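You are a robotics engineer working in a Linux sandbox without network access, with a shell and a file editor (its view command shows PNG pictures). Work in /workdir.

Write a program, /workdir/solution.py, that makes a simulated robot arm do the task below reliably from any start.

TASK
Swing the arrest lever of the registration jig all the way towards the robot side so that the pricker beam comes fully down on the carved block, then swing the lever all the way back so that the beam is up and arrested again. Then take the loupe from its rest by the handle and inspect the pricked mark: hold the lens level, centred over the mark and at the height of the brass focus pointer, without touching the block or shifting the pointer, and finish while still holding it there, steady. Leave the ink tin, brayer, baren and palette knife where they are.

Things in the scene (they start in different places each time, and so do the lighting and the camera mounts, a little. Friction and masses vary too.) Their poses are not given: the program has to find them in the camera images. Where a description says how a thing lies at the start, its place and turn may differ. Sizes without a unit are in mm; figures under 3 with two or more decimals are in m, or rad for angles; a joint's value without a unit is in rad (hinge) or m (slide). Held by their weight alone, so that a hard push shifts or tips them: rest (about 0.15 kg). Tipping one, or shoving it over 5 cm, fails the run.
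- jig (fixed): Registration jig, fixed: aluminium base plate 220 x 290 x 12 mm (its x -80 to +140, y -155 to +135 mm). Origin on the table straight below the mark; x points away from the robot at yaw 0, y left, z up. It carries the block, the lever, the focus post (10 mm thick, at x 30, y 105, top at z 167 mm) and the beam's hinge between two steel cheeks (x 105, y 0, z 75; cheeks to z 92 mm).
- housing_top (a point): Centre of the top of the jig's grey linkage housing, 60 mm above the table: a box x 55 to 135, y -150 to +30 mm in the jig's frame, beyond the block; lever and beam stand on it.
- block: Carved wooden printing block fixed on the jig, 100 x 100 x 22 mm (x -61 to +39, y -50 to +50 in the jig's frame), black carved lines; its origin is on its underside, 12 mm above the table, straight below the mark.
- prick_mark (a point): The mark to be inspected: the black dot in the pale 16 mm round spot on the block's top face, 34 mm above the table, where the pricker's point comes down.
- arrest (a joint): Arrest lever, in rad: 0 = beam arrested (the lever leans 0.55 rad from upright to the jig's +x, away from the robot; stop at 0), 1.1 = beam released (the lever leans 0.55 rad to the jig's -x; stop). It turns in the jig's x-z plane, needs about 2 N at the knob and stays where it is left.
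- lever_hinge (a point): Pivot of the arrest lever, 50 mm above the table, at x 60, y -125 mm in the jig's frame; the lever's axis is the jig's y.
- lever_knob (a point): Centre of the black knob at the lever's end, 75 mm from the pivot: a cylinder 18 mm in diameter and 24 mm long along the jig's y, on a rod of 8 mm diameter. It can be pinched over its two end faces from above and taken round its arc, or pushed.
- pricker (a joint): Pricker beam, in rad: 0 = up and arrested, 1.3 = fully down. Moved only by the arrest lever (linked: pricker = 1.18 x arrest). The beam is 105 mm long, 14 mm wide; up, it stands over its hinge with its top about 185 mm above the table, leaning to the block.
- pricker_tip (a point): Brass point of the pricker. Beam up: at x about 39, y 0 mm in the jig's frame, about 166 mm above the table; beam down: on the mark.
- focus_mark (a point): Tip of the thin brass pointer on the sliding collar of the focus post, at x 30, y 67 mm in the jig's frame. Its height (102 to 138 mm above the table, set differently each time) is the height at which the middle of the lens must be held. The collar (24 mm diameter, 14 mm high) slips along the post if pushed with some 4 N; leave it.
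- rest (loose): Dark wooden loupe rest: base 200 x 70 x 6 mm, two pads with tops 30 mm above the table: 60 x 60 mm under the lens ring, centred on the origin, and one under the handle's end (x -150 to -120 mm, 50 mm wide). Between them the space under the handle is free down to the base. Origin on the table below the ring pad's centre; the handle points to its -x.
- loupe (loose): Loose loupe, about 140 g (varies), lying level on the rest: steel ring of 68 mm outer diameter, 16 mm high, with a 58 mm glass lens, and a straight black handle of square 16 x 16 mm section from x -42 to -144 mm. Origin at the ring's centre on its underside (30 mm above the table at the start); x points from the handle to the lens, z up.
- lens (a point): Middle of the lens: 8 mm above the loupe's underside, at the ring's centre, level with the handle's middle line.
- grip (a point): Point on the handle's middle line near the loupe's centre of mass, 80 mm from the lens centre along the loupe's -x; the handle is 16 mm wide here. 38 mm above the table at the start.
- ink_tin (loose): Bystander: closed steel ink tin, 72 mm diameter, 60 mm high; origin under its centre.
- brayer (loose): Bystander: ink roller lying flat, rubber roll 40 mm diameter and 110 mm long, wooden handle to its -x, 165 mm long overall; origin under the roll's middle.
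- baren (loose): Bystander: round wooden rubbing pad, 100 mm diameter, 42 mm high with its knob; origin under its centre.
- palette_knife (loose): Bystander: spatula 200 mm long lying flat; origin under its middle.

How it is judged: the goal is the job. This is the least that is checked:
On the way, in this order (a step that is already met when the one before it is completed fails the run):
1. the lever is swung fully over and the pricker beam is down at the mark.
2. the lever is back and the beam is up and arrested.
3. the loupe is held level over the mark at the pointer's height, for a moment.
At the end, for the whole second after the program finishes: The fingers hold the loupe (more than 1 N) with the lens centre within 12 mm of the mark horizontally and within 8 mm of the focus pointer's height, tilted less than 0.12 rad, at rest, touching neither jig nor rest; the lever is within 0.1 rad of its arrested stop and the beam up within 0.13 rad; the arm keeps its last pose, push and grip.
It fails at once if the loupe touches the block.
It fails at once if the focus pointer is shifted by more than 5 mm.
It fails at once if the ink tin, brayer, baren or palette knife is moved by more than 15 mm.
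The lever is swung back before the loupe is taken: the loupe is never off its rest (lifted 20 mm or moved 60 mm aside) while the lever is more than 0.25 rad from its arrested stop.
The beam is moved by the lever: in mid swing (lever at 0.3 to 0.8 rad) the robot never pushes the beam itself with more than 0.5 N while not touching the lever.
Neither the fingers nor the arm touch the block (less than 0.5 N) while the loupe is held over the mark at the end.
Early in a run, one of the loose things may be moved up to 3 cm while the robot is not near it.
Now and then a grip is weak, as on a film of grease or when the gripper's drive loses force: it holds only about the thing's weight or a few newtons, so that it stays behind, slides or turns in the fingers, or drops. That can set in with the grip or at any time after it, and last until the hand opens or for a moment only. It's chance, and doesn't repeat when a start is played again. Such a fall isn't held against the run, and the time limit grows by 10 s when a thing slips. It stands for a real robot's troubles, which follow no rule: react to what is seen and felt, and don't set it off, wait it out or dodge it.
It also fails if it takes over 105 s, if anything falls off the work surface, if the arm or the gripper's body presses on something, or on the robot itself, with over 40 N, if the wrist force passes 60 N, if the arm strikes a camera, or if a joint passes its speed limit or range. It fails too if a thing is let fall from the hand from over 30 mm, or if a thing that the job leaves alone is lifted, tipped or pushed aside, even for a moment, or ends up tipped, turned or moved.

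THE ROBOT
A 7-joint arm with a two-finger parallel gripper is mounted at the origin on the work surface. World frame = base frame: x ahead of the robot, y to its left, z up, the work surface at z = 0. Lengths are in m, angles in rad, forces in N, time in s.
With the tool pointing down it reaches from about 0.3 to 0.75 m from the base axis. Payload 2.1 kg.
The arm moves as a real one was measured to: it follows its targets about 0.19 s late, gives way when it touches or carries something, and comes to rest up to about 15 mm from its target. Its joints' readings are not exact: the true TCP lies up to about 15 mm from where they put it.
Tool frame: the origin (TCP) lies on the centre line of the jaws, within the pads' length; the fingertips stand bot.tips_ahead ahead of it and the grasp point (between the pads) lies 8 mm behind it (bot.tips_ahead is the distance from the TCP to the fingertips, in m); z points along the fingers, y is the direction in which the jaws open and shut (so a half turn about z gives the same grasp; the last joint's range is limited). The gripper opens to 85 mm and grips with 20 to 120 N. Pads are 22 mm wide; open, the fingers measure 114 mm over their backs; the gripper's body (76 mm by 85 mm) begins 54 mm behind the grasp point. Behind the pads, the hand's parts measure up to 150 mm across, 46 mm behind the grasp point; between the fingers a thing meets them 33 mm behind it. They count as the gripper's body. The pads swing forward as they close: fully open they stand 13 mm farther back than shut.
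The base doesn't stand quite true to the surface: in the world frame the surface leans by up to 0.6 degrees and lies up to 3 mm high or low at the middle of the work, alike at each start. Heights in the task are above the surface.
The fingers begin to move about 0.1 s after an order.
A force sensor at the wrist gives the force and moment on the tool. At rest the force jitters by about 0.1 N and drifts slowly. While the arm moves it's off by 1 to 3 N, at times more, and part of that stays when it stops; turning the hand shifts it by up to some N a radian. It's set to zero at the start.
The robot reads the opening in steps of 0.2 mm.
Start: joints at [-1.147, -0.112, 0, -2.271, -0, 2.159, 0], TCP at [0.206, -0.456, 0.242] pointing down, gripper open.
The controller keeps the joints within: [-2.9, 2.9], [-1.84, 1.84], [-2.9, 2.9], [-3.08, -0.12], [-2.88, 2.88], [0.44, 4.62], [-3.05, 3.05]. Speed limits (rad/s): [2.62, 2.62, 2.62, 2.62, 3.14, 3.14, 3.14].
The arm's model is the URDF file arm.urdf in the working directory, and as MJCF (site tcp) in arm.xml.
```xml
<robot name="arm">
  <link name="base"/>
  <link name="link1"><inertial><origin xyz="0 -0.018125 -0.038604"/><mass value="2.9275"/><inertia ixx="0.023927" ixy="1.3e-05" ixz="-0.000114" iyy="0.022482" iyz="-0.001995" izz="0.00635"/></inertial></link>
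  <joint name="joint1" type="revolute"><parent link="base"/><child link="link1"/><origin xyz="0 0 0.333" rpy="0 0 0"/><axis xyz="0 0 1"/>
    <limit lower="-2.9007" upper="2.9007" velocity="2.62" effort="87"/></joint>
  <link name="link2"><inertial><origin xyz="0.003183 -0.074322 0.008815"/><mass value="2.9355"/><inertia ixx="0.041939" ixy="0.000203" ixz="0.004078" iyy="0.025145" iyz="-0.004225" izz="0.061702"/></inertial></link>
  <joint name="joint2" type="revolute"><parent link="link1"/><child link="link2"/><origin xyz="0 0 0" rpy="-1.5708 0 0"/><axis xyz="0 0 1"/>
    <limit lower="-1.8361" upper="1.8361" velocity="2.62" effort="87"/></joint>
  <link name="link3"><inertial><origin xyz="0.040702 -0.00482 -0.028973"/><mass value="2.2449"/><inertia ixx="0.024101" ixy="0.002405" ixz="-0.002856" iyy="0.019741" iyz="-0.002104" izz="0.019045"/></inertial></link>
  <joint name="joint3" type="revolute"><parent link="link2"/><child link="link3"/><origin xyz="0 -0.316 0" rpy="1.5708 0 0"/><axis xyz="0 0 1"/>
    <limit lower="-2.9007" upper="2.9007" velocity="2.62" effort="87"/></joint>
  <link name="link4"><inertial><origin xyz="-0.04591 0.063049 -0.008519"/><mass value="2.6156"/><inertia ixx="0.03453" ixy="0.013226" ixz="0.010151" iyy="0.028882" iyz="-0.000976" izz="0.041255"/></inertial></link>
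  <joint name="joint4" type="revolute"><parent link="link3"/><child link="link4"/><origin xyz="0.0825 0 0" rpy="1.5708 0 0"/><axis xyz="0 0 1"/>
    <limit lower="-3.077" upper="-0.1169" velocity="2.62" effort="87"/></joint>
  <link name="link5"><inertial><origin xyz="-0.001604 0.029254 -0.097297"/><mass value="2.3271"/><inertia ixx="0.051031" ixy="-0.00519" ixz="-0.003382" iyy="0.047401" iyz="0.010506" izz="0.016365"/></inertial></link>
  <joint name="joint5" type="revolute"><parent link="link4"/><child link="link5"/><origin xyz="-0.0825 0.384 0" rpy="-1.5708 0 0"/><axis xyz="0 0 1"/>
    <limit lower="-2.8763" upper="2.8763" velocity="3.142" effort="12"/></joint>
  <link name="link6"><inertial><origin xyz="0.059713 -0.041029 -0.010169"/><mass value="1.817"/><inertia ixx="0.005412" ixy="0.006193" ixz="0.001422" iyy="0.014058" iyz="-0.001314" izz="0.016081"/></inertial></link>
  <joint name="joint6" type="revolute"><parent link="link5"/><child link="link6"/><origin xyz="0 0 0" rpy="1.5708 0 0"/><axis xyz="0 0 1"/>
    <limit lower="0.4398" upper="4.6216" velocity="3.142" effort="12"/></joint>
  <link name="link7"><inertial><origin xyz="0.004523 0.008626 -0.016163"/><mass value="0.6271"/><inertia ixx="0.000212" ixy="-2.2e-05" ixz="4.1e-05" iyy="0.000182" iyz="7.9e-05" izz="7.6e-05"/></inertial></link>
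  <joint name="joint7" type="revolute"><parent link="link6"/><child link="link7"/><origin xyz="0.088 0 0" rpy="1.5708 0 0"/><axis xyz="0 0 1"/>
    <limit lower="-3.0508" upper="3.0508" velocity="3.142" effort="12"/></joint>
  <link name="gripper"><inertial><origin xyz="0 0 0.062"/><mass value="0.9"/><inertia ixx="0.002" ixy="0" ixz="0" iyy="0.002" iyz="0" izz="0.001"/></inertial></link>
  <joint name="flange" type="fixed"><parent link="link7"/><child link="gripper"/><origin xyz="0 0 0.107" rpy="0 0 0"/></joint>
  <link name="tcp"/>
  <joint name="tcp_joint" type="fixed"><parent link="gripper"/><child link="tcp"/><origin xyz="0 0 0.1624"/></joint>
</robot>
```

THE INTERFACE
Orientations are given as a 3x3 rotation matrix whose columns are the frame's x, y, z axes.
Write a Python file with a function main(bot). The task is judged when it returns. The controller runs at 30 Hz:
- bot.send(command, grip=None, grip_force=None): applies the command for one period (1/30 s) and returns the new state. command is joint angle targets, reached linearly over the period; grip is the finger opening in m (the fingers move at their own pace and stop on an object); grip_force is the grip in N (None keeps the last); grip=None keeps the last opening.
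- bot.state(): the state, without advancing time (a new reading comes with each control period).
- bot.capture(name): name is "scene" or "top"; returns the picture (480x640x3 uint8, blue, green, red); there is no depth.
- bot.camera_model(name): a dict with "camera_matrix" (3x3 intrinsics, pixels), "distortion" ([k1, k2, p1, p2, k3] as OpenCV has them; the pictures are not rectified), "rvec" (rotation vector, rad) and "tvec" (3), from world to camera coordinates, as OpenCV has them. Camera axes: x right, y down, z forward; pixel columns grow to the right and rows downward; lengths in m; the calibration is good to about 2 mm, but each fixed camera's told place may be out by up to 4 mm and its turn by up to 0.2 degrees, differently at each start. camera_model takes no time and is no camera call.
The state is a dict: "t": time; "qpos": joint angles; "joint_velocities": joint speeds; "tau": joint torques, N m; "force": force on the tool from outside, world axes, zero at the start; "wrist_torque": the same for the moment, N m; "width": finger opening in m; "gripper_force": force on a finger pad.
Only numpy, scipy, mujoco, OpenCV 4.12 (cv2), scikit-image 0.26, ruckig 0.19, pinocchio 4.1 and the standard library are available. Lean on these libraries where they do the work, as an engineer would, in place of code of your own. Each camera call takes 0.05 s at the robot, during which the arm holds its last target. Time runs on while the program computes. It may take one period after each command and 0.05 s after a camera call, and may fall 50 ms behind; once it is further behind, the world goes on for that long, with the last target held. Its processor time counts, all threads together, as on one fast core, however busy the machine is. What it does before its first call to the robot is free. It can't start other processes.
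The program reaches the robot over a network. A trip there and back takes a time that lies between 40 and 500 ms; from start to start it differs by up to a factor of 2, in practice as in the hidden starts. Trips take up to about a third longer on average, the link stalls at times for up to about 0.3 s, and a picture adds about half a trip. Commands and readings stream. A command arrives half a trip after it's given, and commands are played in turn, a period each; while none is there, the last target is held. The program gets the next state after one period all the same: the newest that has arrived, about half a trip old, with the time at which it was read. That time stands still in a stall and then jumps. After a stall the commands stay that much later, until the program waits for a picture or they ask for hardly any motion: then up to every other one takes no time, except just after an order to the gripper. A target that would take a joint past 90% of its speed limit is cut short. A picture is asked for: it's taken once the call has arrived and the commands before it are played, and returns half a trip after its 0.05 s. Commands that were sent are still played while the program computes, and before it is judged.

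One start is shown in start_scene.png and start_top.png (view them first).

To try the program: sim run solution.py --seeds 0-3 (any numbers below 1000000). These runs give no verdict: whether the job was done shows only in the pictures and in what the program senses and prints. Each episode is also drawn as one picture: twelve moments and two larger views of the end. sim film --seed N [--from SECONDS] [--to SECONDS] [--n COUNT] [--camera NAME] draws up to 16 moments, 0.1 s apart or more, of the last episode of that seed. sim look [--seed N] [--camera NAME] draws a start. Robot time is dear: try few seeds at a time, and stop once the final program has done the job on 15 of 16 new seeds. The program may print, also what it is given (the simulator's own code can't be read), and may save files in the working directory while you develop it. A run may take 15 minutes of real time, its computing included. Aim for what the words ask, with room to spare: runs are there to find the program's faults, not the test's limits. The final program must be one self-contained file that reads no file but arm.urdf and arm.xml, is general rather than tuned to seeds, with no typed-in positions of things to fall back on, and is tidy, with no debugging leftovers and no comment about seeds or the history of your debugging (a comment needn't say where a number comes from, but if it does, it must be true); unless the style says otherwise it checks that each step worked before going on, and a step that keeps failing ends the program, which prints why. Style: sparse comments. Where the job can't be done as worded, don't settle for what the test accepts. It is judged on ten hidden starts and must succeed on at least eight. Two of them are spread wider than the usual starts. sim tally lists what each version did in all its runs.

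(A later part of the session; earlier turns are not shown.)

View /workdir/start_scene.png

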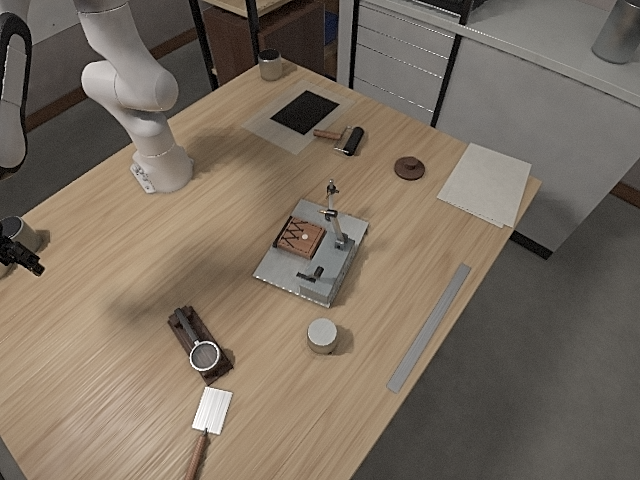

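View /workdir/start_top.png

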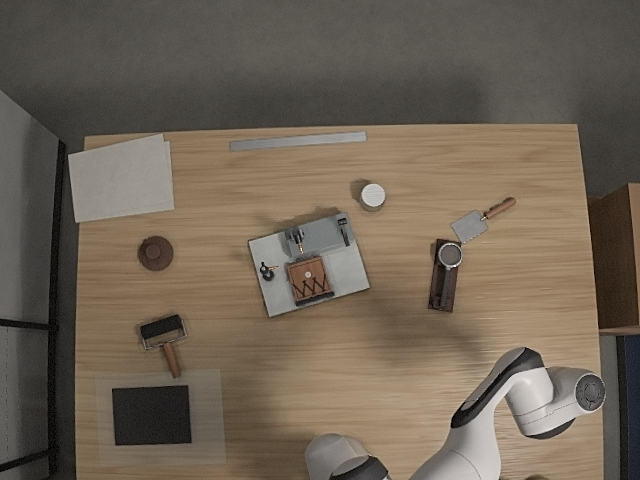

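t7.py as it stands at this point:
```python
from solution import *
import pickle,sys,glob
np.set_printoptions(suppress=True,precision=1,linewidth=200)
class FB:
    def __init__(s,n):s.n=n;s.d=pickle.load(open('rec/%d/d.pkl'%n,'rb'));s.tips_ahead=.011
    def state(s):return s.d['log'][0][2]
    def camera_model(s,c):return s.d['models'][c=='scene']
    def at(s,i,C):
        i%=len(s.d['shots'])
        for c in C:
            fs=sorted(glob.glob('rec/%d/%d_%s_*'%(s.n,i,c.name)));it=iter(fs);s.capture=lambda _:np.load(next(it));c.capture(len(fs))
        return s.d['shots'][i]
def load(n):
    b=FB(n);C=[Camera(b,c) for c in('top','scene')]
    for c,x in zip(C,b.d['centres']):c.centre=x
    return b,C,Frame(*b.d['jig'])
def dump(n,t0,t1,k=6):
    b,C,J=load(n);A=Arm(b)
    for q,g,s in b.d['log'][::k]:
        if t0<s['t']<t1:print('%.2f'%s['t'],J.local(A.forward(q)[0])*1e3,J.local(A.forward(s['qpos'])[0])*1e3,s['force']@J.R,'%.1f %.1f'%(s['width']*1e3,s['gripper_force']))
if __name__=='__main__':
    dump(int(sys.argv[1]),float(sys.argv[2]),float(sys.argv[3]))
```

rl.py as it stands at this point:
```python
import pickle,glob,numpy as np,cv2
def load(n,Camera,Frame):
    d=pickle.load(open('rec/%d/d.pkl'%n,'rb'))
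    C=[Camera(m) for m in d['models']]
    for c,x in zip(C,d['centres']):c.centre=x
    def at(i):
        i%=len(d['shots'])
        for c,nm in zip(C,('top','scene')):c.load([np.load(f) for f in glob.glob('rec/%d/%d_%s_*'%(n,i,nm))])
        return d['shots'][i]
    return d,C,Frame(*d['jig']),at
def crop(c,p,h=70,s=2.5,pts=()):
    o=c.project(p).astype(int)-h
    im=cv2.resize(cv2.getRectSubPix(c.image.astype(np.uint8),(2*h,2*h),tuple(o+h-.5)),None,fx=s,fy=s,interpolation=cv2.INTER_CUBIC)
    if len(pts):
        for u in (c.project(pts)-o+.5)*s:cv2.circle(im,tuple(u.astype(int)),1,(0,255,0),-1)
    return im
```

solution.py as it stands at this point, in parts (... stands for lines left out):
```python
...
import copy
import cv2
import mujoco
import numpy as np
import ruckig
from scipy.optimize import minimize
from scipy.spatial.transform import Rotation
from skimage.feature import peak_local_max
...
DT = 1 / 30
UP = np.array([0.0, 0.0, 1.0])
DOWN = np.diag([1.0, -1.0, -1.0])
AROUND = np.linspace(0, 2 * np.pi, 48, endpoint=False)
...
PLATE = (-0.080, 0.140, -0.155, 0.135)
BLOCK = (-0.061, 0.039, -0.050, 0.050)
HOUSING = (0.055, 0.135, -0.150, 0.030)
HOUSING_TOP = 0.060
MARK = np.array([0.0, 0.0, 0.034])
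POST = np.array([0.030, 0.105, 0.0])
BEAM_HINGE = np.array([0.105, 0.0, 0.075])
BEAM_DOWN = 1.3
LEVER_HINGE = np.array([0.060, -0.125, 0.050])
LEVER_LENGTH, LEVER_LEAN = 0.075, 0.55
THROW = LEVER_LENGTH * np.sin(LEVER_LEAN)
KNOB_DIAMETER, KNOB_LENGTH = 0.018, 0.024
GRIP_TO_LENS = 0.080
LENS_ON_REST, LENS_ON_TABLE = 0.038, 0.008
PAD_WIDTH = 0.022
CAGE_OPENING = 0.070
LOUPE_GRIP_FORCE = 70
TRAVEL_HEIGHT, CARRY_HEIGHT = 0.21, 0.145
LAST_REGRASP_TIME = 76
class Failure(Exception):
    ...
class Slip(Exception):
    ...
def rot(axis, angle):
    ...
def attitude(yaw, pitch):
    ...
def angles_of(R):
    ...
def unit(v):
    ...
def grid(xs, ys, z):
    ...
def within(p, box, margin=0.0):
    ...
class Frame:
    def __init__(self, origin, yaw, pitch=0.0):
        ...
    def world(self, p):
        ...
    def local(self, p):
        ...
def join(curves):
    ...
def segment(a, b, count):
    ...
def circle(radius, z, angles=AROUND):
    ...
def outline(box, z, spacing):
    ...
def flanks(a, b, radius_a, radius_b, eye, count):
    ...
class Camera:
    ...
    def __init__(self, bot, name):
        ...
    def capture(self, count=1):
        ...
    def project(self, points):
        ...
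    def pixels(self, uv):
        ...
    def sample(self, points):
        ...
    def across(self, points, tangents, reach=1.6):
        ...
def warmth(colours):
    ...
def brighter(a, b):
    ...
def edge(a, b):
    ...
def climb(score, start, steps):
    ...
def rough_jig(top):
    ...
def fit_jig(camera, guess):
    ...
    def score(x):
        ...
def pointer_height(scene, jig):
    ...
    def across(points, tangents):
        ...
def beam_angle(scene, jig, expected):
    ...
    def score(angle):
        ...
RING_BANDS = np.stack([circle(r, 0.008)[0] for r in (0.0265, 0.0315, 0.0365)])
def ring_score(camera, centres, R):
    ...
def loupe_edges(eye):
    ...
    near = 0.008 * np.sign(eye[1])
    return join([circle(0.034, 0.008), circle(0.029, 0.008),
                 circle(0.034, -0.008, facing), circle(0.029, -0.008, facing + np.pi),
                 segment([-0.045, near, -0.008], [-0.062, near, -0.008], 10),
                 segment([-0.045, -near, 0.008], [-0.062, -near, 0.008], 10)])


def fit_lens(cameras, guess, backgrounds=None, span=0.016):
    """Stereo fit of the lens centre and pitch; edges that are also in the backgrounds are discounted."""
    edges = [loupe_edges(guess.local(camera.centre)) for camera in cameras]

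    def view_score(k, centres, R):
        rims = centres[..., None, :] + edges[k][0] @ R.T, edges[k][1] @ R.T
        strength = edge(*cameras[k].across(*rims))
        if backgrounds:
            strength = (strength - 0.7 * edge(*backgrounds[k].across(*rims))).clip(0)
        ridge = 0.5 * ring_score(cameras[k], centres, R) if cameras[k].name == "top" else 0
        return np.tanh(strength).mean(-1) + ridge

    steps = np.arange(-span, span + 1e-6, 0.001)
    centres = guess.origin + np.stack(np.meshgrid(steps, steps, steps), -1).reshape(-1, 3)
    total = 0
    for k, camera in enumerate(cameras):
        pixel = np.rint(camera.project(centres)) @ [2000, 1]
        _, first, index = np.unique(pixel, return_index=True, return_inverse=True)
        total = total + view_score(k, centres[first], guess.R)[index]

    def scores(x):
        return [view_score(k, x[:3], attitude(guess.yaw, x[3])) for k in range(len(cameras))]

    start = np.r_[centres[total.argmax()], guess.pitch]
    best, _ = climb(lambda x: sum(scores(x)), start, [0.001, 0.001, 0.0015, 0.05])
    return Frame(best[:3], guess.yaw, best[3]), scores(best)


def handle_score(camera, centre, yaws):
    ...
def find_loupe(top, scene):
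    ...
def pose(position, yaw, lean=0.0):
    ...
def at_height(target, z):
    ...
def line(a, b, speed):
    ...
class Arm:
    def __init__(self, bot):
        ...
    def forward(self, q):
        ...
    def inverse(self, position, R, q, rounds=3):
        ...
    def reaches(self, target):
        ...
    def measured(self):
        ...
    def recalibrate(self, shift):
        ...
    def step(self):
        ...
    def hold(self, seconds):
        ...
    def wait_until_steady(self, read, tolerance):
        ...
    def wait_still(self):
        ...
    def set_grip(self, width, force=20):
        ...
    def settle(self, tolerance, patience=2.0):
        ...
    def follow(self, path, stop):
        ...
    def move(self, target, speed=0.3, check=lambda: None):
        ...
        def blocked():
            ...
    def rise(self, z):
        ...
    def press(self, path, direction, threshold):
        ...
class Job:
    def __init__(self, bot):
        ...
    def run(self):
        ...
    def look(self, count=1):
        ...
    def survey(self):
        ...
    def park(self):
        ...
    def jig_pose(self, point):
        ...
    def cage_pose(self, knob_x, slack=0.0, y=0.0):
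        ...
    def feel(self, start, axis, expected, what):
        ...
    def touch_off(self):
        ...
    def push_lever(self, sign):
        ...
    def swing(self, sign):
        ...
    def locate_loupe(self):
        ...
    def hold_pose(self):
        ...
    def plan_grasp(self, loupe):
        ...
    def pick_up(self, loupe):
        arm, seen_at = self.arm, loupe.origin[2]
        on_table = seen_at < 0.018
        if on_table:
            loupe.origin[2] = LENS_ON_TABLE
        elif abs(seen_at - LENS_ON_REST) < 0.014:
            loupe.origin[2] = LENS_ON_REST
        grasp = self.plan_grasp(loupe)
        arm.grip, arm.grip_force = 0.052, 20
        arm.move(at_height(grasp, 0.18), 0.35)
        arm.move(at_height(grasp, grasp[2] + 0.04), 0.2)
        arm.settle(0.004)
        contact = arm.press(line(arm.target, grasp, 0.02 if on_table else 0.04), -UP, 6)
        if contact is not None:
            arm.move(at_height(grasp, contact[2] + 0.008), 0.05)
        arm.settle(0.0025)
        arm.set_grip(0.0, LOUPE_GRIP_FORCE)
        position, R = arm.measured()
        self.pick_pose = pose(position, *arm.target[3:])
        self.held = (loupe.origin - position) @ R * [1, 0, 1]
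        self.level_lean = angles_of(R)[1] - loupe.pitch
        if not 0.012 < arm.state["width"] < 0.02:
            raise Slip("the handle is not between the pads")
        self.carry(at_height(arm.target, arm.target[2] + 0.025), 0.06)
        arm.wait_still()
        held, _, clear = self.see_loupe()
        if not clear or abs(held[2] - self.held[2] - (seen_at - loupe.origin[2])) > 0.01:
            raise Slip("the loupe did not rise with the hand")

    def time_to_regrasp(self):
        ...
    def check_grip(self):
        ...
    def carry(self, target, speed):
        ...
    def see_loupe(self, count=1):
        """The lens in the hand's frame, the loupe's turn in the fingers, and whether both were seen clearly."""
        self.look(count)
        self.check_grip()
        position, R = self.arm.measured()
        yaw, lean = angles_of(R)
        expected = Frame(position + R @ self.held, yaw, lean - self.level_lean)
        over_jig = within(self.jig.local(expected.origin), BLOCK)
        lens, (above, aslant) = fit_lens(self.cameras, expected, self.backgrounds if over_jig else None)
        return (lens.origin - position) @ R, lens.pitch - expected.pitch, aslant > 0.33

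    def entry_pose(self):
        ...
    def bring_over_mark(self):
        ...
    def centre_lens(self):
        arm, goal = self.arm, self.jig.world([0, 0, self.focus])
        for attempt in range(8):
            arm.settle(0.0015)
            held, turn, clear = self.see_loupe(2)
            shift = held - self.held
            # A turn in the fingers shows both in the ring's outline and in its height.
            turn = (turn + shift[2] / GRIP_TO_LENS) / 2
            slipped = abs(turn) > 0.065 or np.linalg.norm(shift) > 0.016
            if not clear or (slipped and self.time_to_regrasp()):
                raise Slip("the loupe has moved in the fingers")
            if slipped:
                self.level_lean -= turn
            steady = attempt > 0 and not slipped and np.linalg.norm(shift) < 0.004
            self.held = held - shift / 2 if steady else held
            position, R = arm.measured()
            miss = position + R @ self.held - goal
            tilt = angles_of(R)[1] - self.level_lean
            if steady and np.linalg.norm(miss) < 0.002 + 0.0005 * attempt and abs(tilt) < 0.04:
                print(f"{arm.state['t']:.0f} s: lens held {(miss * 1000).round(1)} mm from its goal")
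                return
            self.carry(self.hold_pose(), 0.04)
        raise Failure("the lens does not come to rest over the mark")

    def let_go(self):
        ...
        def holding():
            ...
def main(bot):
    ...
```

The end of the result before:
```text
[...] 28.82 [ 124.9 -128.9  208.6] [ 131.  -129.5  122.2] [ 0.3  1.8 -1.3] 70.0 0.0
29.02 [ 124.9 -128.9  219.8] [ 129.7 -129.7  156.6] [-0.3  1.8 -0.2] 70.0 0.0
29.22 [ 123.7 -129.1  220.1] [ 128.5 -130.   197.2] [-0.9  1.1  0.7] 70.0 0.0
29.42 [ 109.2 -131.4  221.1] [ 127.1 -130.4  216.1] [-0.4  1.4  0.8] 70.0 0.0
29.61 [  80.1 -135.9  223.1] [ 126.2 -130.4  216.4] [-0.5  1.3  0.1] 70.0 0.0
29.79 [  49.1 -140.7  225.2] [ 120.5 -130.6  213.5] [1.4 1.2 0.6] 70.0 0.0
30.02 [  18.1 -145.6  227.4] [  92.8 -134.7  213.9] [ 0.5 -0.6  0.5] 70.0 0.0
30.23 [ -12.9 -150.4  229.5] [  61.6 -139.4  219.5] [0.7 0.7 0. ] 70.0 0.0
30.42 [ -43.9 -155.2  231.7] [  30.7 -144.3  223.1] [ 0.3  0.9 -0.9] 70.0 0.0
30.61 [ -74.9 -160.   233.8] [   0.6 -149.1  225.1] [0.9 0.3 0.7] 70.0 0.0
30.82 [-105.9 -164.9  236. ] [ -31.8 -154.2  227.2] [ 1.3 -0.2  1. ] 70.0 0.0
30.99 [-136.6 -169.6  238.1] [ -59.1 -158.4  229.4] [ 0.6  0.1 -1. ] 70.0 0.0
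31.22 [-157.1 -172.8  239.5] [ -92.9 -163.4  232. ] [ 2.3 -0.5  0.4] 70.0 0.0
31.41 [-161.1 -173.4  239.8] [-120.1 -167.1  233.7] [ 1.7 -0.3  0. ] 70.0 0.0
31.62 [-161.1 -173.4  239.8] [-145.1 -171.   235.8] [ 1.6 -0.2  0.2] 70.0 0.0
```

```bash
cd /workdir; cat > t8.py <<'E'
from t7 import *
from rl import crop
def finals(n):
    b,C,J=load(n);b.at(0,C);E=[copy.copy(c) for c in C]
    for i,s in enumerate(b.d['shots']):
        p,R=s['hand']
        if .012<s['width']<.02 and np.linalg.norm(J.local(p)[:2])<.11:
            b.at(i,C);yield i,s,C,E,J,b.d['focus']
if __name__=='__main__':
  rows=[]
  for n in map(int,sys.argv[1:]):
    for i,s,C,E,J,f in finals(n):
        p,R=s['hand'];yaw,lean=angles_of(R)
        g=Frame(p+attitude(yaw,0)@[.08,0,.004],yaw,0)
        l,sc=fit_lens(C,g,E);print(n,i,(l.origin-p)@g.R*1e3,'%.3f'%l.pitch,np.round(sc,2).tolist(),(J.local(l.origin)-f*UP)*1e3)
        rows.append(np.vstack([np.hstack([crop(c,l.origin,48,4.5,l.world(loupe_edges(l.local(c.centre))[0]) if k else ()) for k in(0,1)]) for c in C]))
  while len(rows)%2:rows.append(rows[0]*0)
  cv2.imwrite('z.png',np.vstack([np.hstack(rows[i:i+2]) for i in range(0,len(rows),2)]))
E
python t8.py 4 1
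```

View /workdir/z.png

```text
4 4 [77.1 -7.6 -0.1] 0.035 [0.4300000071525574, 0.4099999964237213] [ 1.  -7.4 -8.1]
4 7 [77.9 -8.4  1.2] 0.038 [0.41999998688697815, 0.4000000059604645] [ 1.7 -8.1 -6.4]
4 8 [76.6 -8.5  1.2] -0.077 [0.4699999988079071, 0.5] [-0.6  0.6 -1.7]
1 8 [74.  -3.   5.9] -0.076 [0.3199999928474426, 0.5] [-1.5 -3.9  0.9]
```

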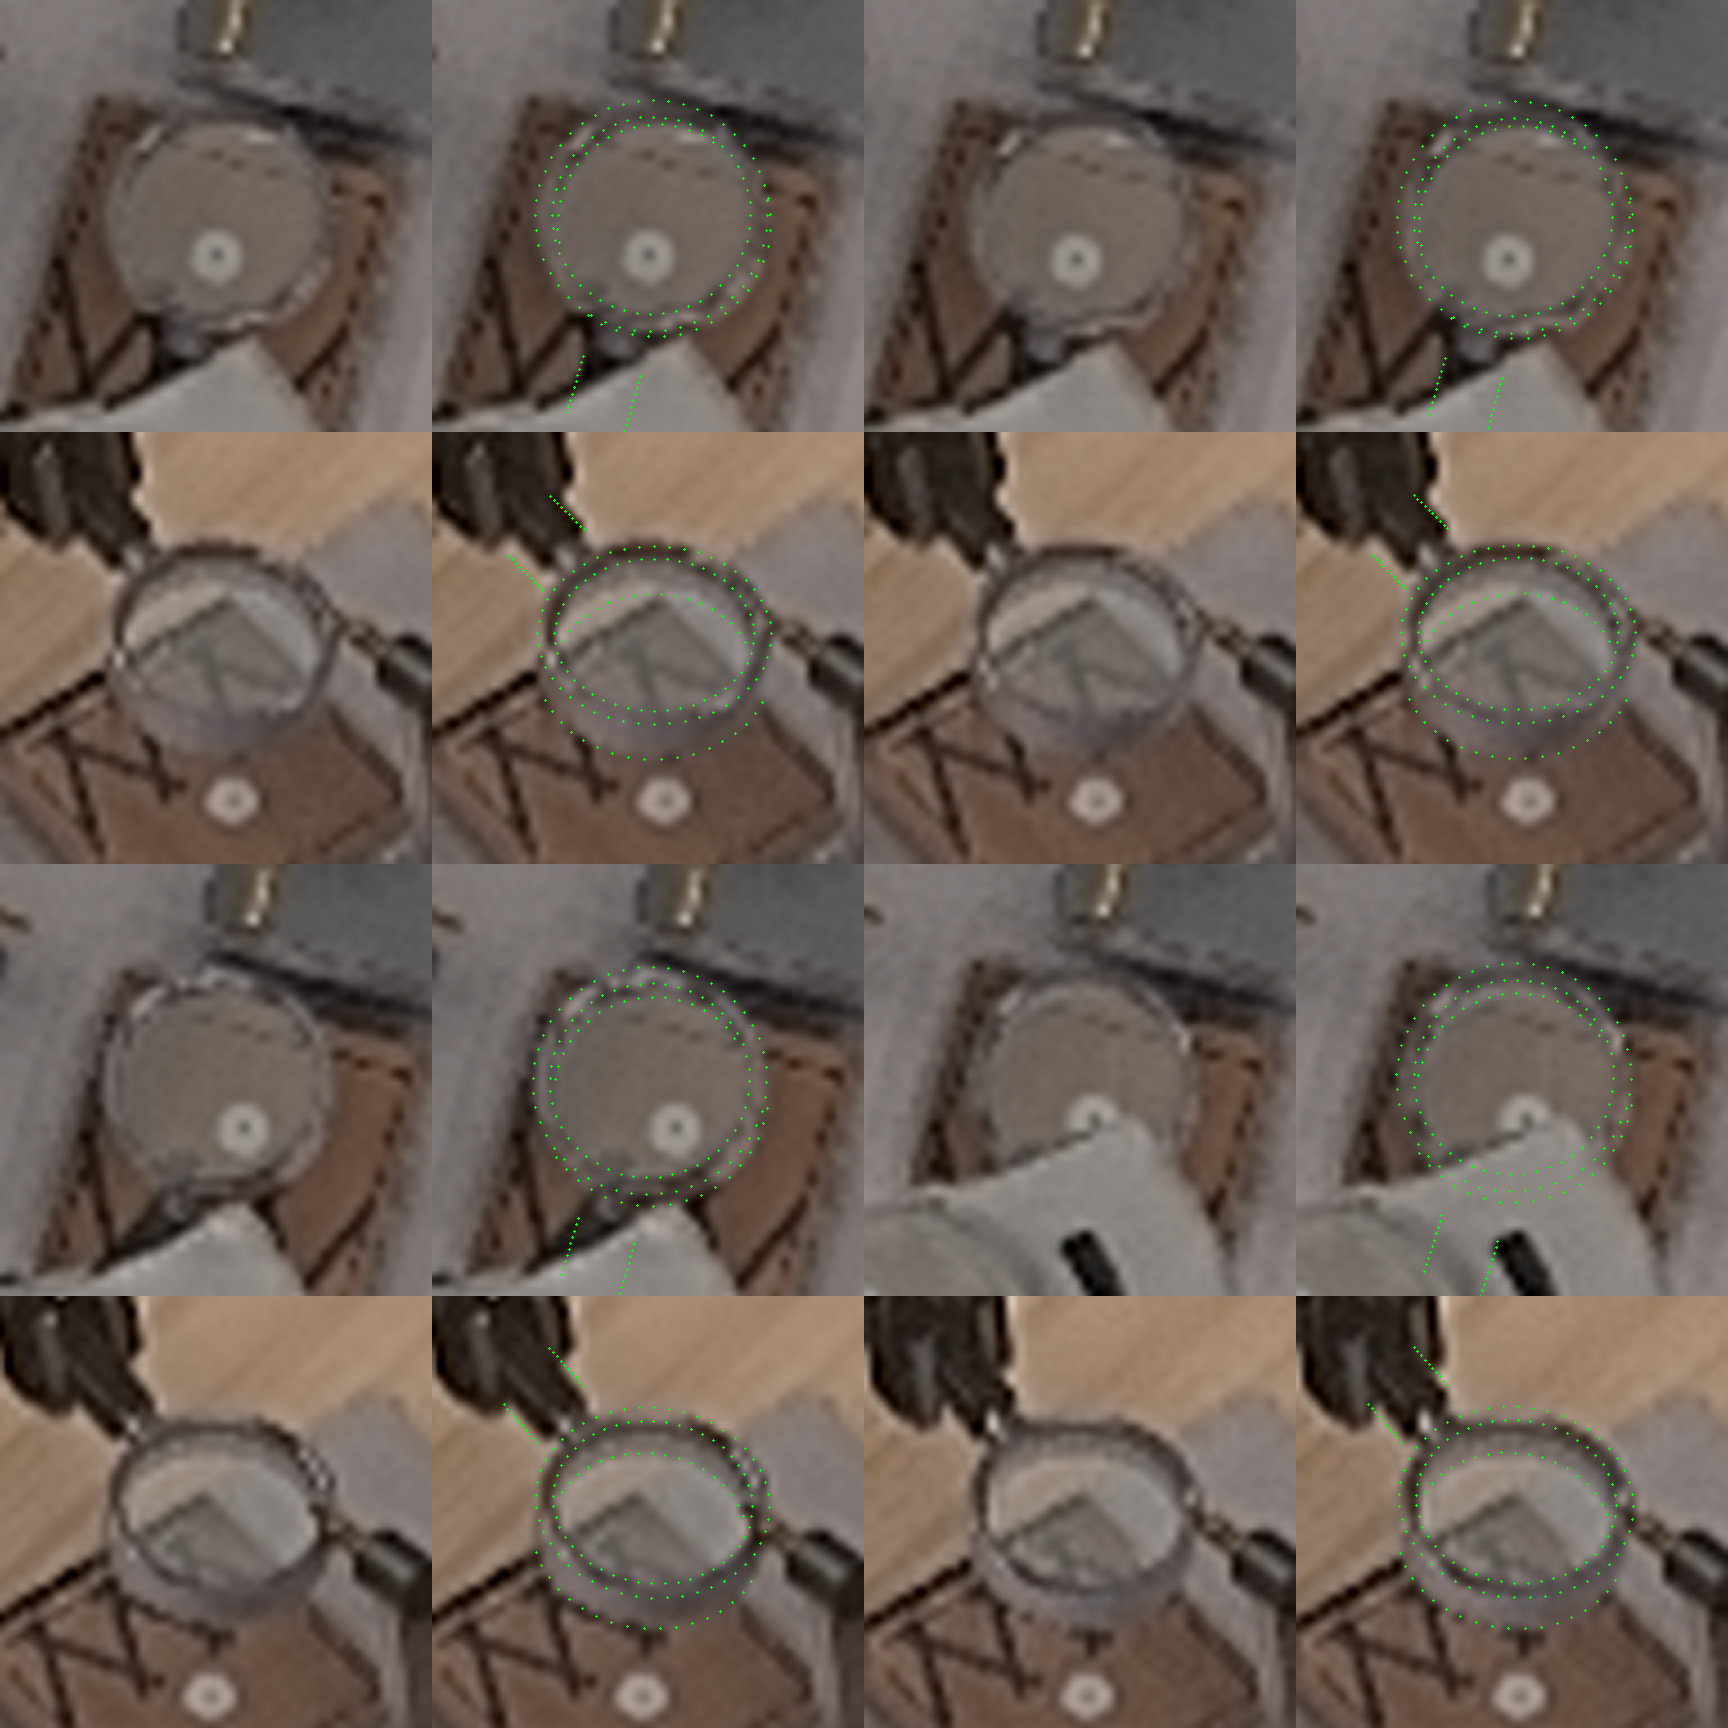

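```bash
cd /workdir; cat > reg.py <<'E'
from solution import *
from scipy.special import expit
from scipy.optimize import least_squares
def ring_residual(camera, background, guess, soft=0.0006):
    span = np.arange(-0.046, 0.0461, 0.002)
    offsets = grid(span, span, 0.0)
    offsets = offsets[(np.linalg.norm(offsets, axis=-1) < 0.046) & ((offsets[..., 0] > -0.03) | (np.abs(offsets[..., 1]) > 0.016))]
    points = guess.world(offsets)
    now, before = (c.sample(points) for c in (camera, background))
    around = unit(offsets + 1e-9)[:, :2]
    shade = np.c_[np.ones(len(points)), around]
    plain = np.c_[np.ones(len(points)), offsets[:, :2] / 0.046]

    def residual(lens, weight):
        mid, eye = lens.local(points), lens.local(camera.centre)
        slope = (mid - eye)[:, :2] / (mid - eye)[:, 2:]
        mid = mid[:, :2] - slope * mid[:, 2:]
        nearest = (-(mid * slope).sum(1) / (slope ** 2).sum(1)).clip(-0.008, 0.008)
        upper, lower, least = (np.linalg.norm(mid + slope * z, axis=1) for z in (0.008, -0.008, nearest[:, None]))
        body, rim, bore, through = (expit((r - d) / soft) for r, d in ((0.034, least), (0.034, upper), (0.029, upper), (0.029, np.maximum(upper, lower))))
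        faces = np.hstack([m[:, None] * shade for m in (body - rim, rim - bore, bore - through)] + [(1 - body)[:, None] * plain, through[:, None] * plain])
        out = []
        for c in range(3):
            A = np.c_[faces, np.c_[1 - body, through] * before[:, c:c + 1] / 100]
            B = A * weight[:, None]
            out.append(A @ np.linalg.solve(B.T @ A + 1e-3 * np.eye(A.shape[1]), B.T @ now[:, c]) - now[:, c])
        return np.stack(out, 1)
    return residual, len(points)

def refine(C,E,guess,soft=.0006,free=4):
    lens=guess
    for rnd in range(2):
        terms=[]
        for c,e in zip(C,E):
            f,n=ring_residual(c,e,lens,soft);w=np.ones(n)
            for _ in range(4):
                r=np.linalg.norm(f(lens,w),axis=1);s=np.median(r)*2.5;w=1/(1+(r/s)**2)
            terms.append((f,w,s))
        def res(x):
            l=Frame(guess.origin+x[:3]*1e-3,guess.yaw,guess.pitch+(x[3]*.03 if free==4 else 0))
            return np.concatenate([(f(l,w)*np.sqrt(w)[:,None]/s).ravel() for f,w,s in terms])
        x=np.r_[(lens.origin-guess.origin)*1e3,(lens.pitch-guess.pitch)/.03]
        x=least_squares(res,x,method='lm',xtol=1e-2,ftol=1e-4,max_nfev=80).x if 0 else least_squares(res,x,ftol=1e-4,max_nfev=12).x
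        lens=Frame(guess.origin+x[:3]*1e-3,guess.yaw,guess.pitch+x[3]*.03)
    return lens
if __name__=='__main__':
  from t8 import *
  import time
  for n in map(int,sys.argv[1:]):
    for i,s,C,E,J,f in finals(n):
        p,R=s['hand'];yaw,lean=angles_of(R)
        g=Frame(p+attitude(yaw,0)@[.08,0,.004],yaw,0)
        l,sc=fit_lens(C,g,E);print(n,i,(l.origin-p)@g.R*1e3,'%.3f'%l.pitch)
        for d,pt,soft in (([0,0,0],0,.0006),([0,0,0],l.pitch,.0009),([.002,-.002,.003],.08,.0009),([-.002,.002,-.003],-.08,.0009)):
            t=time.time();m=refine(C,E,Frame(l.origin+d,yaw,pt),soft);print('     ',(m.origin-p)@g.R*1e3,'%.3f %.2fs'%(m.pitch,time.time()-t))
E
OMP_NUM_THREADS=1 python reg.py 0 1 2 4
```

```text
0 8 [78.2  4.8  4.8] -0.031
      [78.1  4.7  4.7] -0.015 0.12s
      [77.9  4.8  4.8] -0.037 0.13s
      [79.3  2.2  8.1] 0.027 0.12s
      [77.7  5.   4.7] -0.059 0.13s
1 8 [74.  -3.   5.9] -0.076
      [73.4 -2.2  3.9] -0.075 0.14s
      [73.2 -2.2  4.3] -0.097 0.13s
      [73.9 -2.4  4. ] -0.062 0.28s
      [72.6 -1.6  3.2] -0.094 0.15s
2 8 [86.2  1.2 10.5] -0.018
      [86.1  1.4 10.4] -0.012 0.11s
      [86.   1.5 10.4] -0.025 0.11s
      [86.5  0.6 11.6] 0.023 0.18s
      [85.7  1.7 10.1] -0.050 0.15s
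4 4 [77.1 -7.6 -0.1] 0.035
      [76.7 -7.3 -0.2] -0.023 0.17s
      [76.6 -7.2 -0.6] 0.024 0.14s
      [78.4 -8.1  1.3] 0.057 0.17s
      [75.3 -6.6 -2.5] -0.147 0.14s
4 7 [77.9 -8.4  1.2] 0.038
      [77.4 -8.2  1.7] -0.026 0.14s
      [77.5 -8.   1.3] -0.003 0.16s
      [78.6 -8.3  1.3] 0.055 0.17s
      [75.9 -7.3 -0.3] -0.101 0.15s
4 8 [76.6 -8.5  1.2] -0.077
      [76.4 -7.8  1.2] -0.090 0.24s
      [76.3 -7.8  1.4] -0.107 0.14s
      [77.3 -8.   1.1] 0.038 0.17s
      [75.4 -6.8 -0.2] -0.108 0.17s
```

```bash
cd /workdir; python - <<'E'
s=open('solution.py').read()
s=s.replace("            loupe.origin[2] = LENS_ON_REST\n","            loupe.origin[2] = (seen_at + LENS_ON_REST) / 2\n")
s=s.replace("span=0.016","span=0.018")
s=s.replace("abs(turn) > 0.065 or np.linalg.norm(shift) > 0.016","abs(turn) > 0.085 or np.linalg.norm(shift) > 0.018")
s=s.replace("""            if slipped:
                self.level_lean -= turn
""","""            self.level_lean -= turn if slipped else turn - np.clip(turn, -0.05, 0.05)
""")
s=s.replace("aslant > 0.33","aslant > 0.3")
open('solution.py','w').write(s)
E
cat solution.py hook.py > dev.py; sim run dev.py --seeds 20-25
```

```text
seed 20: ran (57.47 s, 0.42 s of it while the program computed)
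  peaks (forces smoothed over 0.04 s; joint_speed as a share of its limit): {'wrist_N': 11.65, 'joint_speed': 0.5}
  printed:
    mark at [0.576 0.029], pointer at 118.5 mm
      cal [0.  0.  9.8] t 8.4
      cal [ 0.1 -5.6 -0. ] t 14.2
      cal [3.2 0.  0. ] t 22.1
    24 s: lever at its stop, beam seen at 1.28 rad
      cal [2.3 0.  0. ] t 27.6
    33 s: lever at its stop, beam seen at 0.00 rad
      loupe [ 0.528 -0.265  0.038] 0.42 0.00 match 0.39
      grasp [ 0.458 -0.296  0.03   0.418  0.34 ] t 32.7 lag 0.52
      fit [ 1.4 -4.4  2.5] pitch 0.010 exp 0.003 [0.54 0.71]
      fit [-2.  -9.2 -4.2] pitch -0.044 exp 0.001 [0.83 0.4 ]
      fit [ 0.8 -0.3 -0.7] pitch 0.029 exp 0.002 [0.9  0.39]
    56 s: lens held [ 1.6  0.1 -1.5] mm from its goal
    rec 5
seed 21: ran (61.81 s, 0.39 s of it while the program computed)
  peaks (forces smoothed over 0.04 s; joint_speed as a share of its limit): {'wrist_N': 13.22, 'joint_speed': 0.32}
  printed:
    mark at [0.426 0.123], pointer at 122.0 mm
      cal [0.  0.  8.7] t 9.5
      cal [  1.5 -11.2  -0. ] t 16.0
      cal [2.3 0.3 0. ] t 24.1
    26 s: lever at its stop, beam seen at 1.23 rad
      cal [2.3 0.3 0. ] t 30.1
    35 s: lever at its stop, beam seen at 0.00 rad
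      loupe [ 0.554 -0.269  0.034] -0.62 0.00 match 0.83
      grasp [ 0.49  -0.224  0.028 -0.622  0.2  ] t 35.5 lag 0.66
      fit [ 0.3 -3.2 -5.6] pitch -0.077 exp 0.018 [0.9  0.76]
      fit [-2.1 -7.8 -2.2] pitch -0.076 exp 0.002 [0.95 0.48]
      fit [ 0.6 -0.3  1.9] pitch 0.063 exp 0.007 [1.02 0.38]
    60 s: lens held [1.5 0.2 1.5] mm from its goal
    rec 8
seed 22: ran (62.81 s, 0.45 s of it while the program computed)
  peaks (forces smoothed over 0.04 s; joint_speed as a share of its limit): {'wrist_N': 11.91, 'joint_speed': 0.39}
  printed:
    mark at [ 0.552 -0.031], pointer at 118.0 mm
      cal [0.  0.  9.4] t 8.2
      cal [  1.  -11.2  -0. ] t 22.4
      cal [3.3 0.3 0. ] t 30.1
    32 s: lever at its stop, beam seen at 1.23 rad
      cal [2.3 0.2 0. ] t 35.6
    41 s: lever at its stop, beam seen at 0.03 rad
      loupe [ 0.556 -0.347  0.036] -0.38 0.00 match 0.64
      grasp [ 0.484 -0.318  0.029 -0.382  0.34 ] t 40.5 lag 0.50
      fit [ 1.1 -4.4  0.3] pitch -0.012 exp 0.015 [1.04 0.73]
      fit [-1.3 -7.7  0.6] pitch 0.019 exp -0.002 [0.88 0.48]
      fit [-0.1 -0.6  0.3] pitch 0.005 exp -0.002 [0.98 0.45]
    61 s: lens held [ 0.3 -0.6 -0.8] mm from its goal
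    rec 7
seed 23: ran (61.21 s, 0.42 s of it while the program computed)
  peaks (forces smoothed over 0.04 s; joint_speed as a share of its limit): {'wrist_N': 12.67, 'joint_speed': 0.39}
  printed:
    mark at [0.544 0.059], pointer at 134.0 mm
      cal [0.  0.  9.7] t 9.1
      cal [ 0.6 -7.8 -0. ] t 15.4
      cal [4.3 0.3 0. ] t 23.4
    25 s: lever at its stop, beam seen at 1.25 rad
      cal [2.3 0.2 0. ] t 29.2
    34 s: lever at its stop, beam seen at 0.00 rad
      loupe [ 0.557 -0.291  0.035] 0.22 0.00 match 0.69
      grasp [ 0.482 -0.308  0.029  0.218  0.34 ] t 34.4 lag 0.60
      fit [ 0.3 -2.3 -0.7] pitch -0.061 exp 0.006 [1.1  0.68]
      fit [-1.  -8.4 -2.9] pitch 0.038 exp 0.001 [1.09 0.38]
      fit [-0.1 -0.5  1. ] pitch 0.055 exp 0.006 [1.1 0.4]
    60 s: lens held [1.6 0.2 0.1] mm from its goal
    rec 6
seed 24: ran (82.58 s, 0.54 s of it while the program computed)
  peaks (forces smoothed over 0.04 s; joint_speed as a share of its limit): {'wrist_N': 13.66, 'joint_speed': 0.37}
  printed:
    mark at [0.436 0.039], pointer at 122.0 mm
      cal [0.  0.  8.2] t 8.0
      cal [  0.1 -11.3  -0. ] t 14.1
      cal [4.9 0.1 0. ] t 21.8
    24 s: lever at its stop, beam seen at 1.23 rad
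      cal [2.4 0.  0. ] t 27.4
    32 s: lever at its stop, beam seen at 0.03 rad
      loupe [ 0.633 -0.277  0.038] 0.46 0.00 match 0.82
      grasp [ 0.562 -0.312  0.03   0.458  0.13 ] t 32.5 lag 0.50
    41 s: the grip has gone weak; taking it again
      loupe [ 0.634 -0.278  0.038] 0.46 0.00 match 0.82
      grasp [ 0.563 -0.313  0.03   0.458  0.13 ] t 46.0 lag 0.50
    55 s: the grip has gone weak; taking it again
      loupe [ 0.635 -0.279  0.038] 0.46 0.00 match 0.80
      grasp [ 0.564 -0.314  0.03   0.458  0.13 ] t 59.7 lag 0.50
      fit [ 0.2 -1.1  2.2] pitch -0.065 exp 0.013 [0.76 0.79]
      fit [-3.5 -7.  -1.5] pitch -0.036 exp 0.001 [0.88 0.54]
      fit [ 0.3 -0.1 -0.2] pitch -0.040 exp 0.003 [0.84 0.48]
    81 s: lens held [ 0.9 -0.4 -0. ] mm from its goal
    rec 9
seed 25: ran (82.83 s, 0.64 s of it while the program computed)
  peaks (forces smoothed over 0.04 s; joint_speed as a share of its limit): {'wrist_N': 11.47, 'joint_speed': 0.38}
  printed:
    mark at [0.397 0.161], pointer at 100.0 mm
      cal [ 0.  -0.   8.3] t 8.4
      cal [-0.2 -3.2 -0. ] t 13.8
      cal [ 5.4 -0.4 -0. ] t 20.1
    22 s: lever at its stop, beam seen at 1.23 rad
      cal [ 3.  -0.2 -0. ] t 25.7
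    31 s: lever at its stop, beam seen at 0.03 rad
      loupe [ 0.548 -0.188  0.038] -0.58 0.00 match 0.65
      grasp [ 0.483 -0.145  0.03  -0.582  0.2  ] t 30.8 lag 0.50
      fit [-1.7 -2.3 -5.7] pitch -0.040 exp 0.020 [1.11 0.66]
      fit [ -1.3 -10.2 -14.4] pitch -0.049 exp 0.004 [0.88 0.35]
    49 s: the loupe has moved in the fingers; taking it again
      loupe [ 0.551 -0.187  0.038] -0.58 0.00 match 0.67
      grasp [ 0.485 -0.144  0.03  -0.582  0.2  ] t 60.7 lag 0.50
      fit [ 1.6 -2.5  0.1] pitch 0.074 exp 0.018 [0.96 0.68]
      fit [ 0.4 -8.7  0.2] pitch -0.034 exp 0.002 [0.79 0.38]
      fit [ 0.4  0.5 -0.4] pitch -0.030 exp 0.003 [0.8  0.41]
    81 s: lens held [0.5 0.6 0.4] mm from its goal
    rec 10
seed 20 drawn, picture: /workdir/pics/film_33_20.png
seed 21 drawn, picture: /workdir/pics/film_33_21.png
seed 22 drawn, picture: /workdir/pics/film_33_22.png
seed 23 drawn, picture: /workdir/pics/film_33_23.png
seed 24 drawn, picture: /workdir/pics/film_33_24.png
seed 25 drawn, picture: /workdir/pics/film_33_25.png
6 run
```

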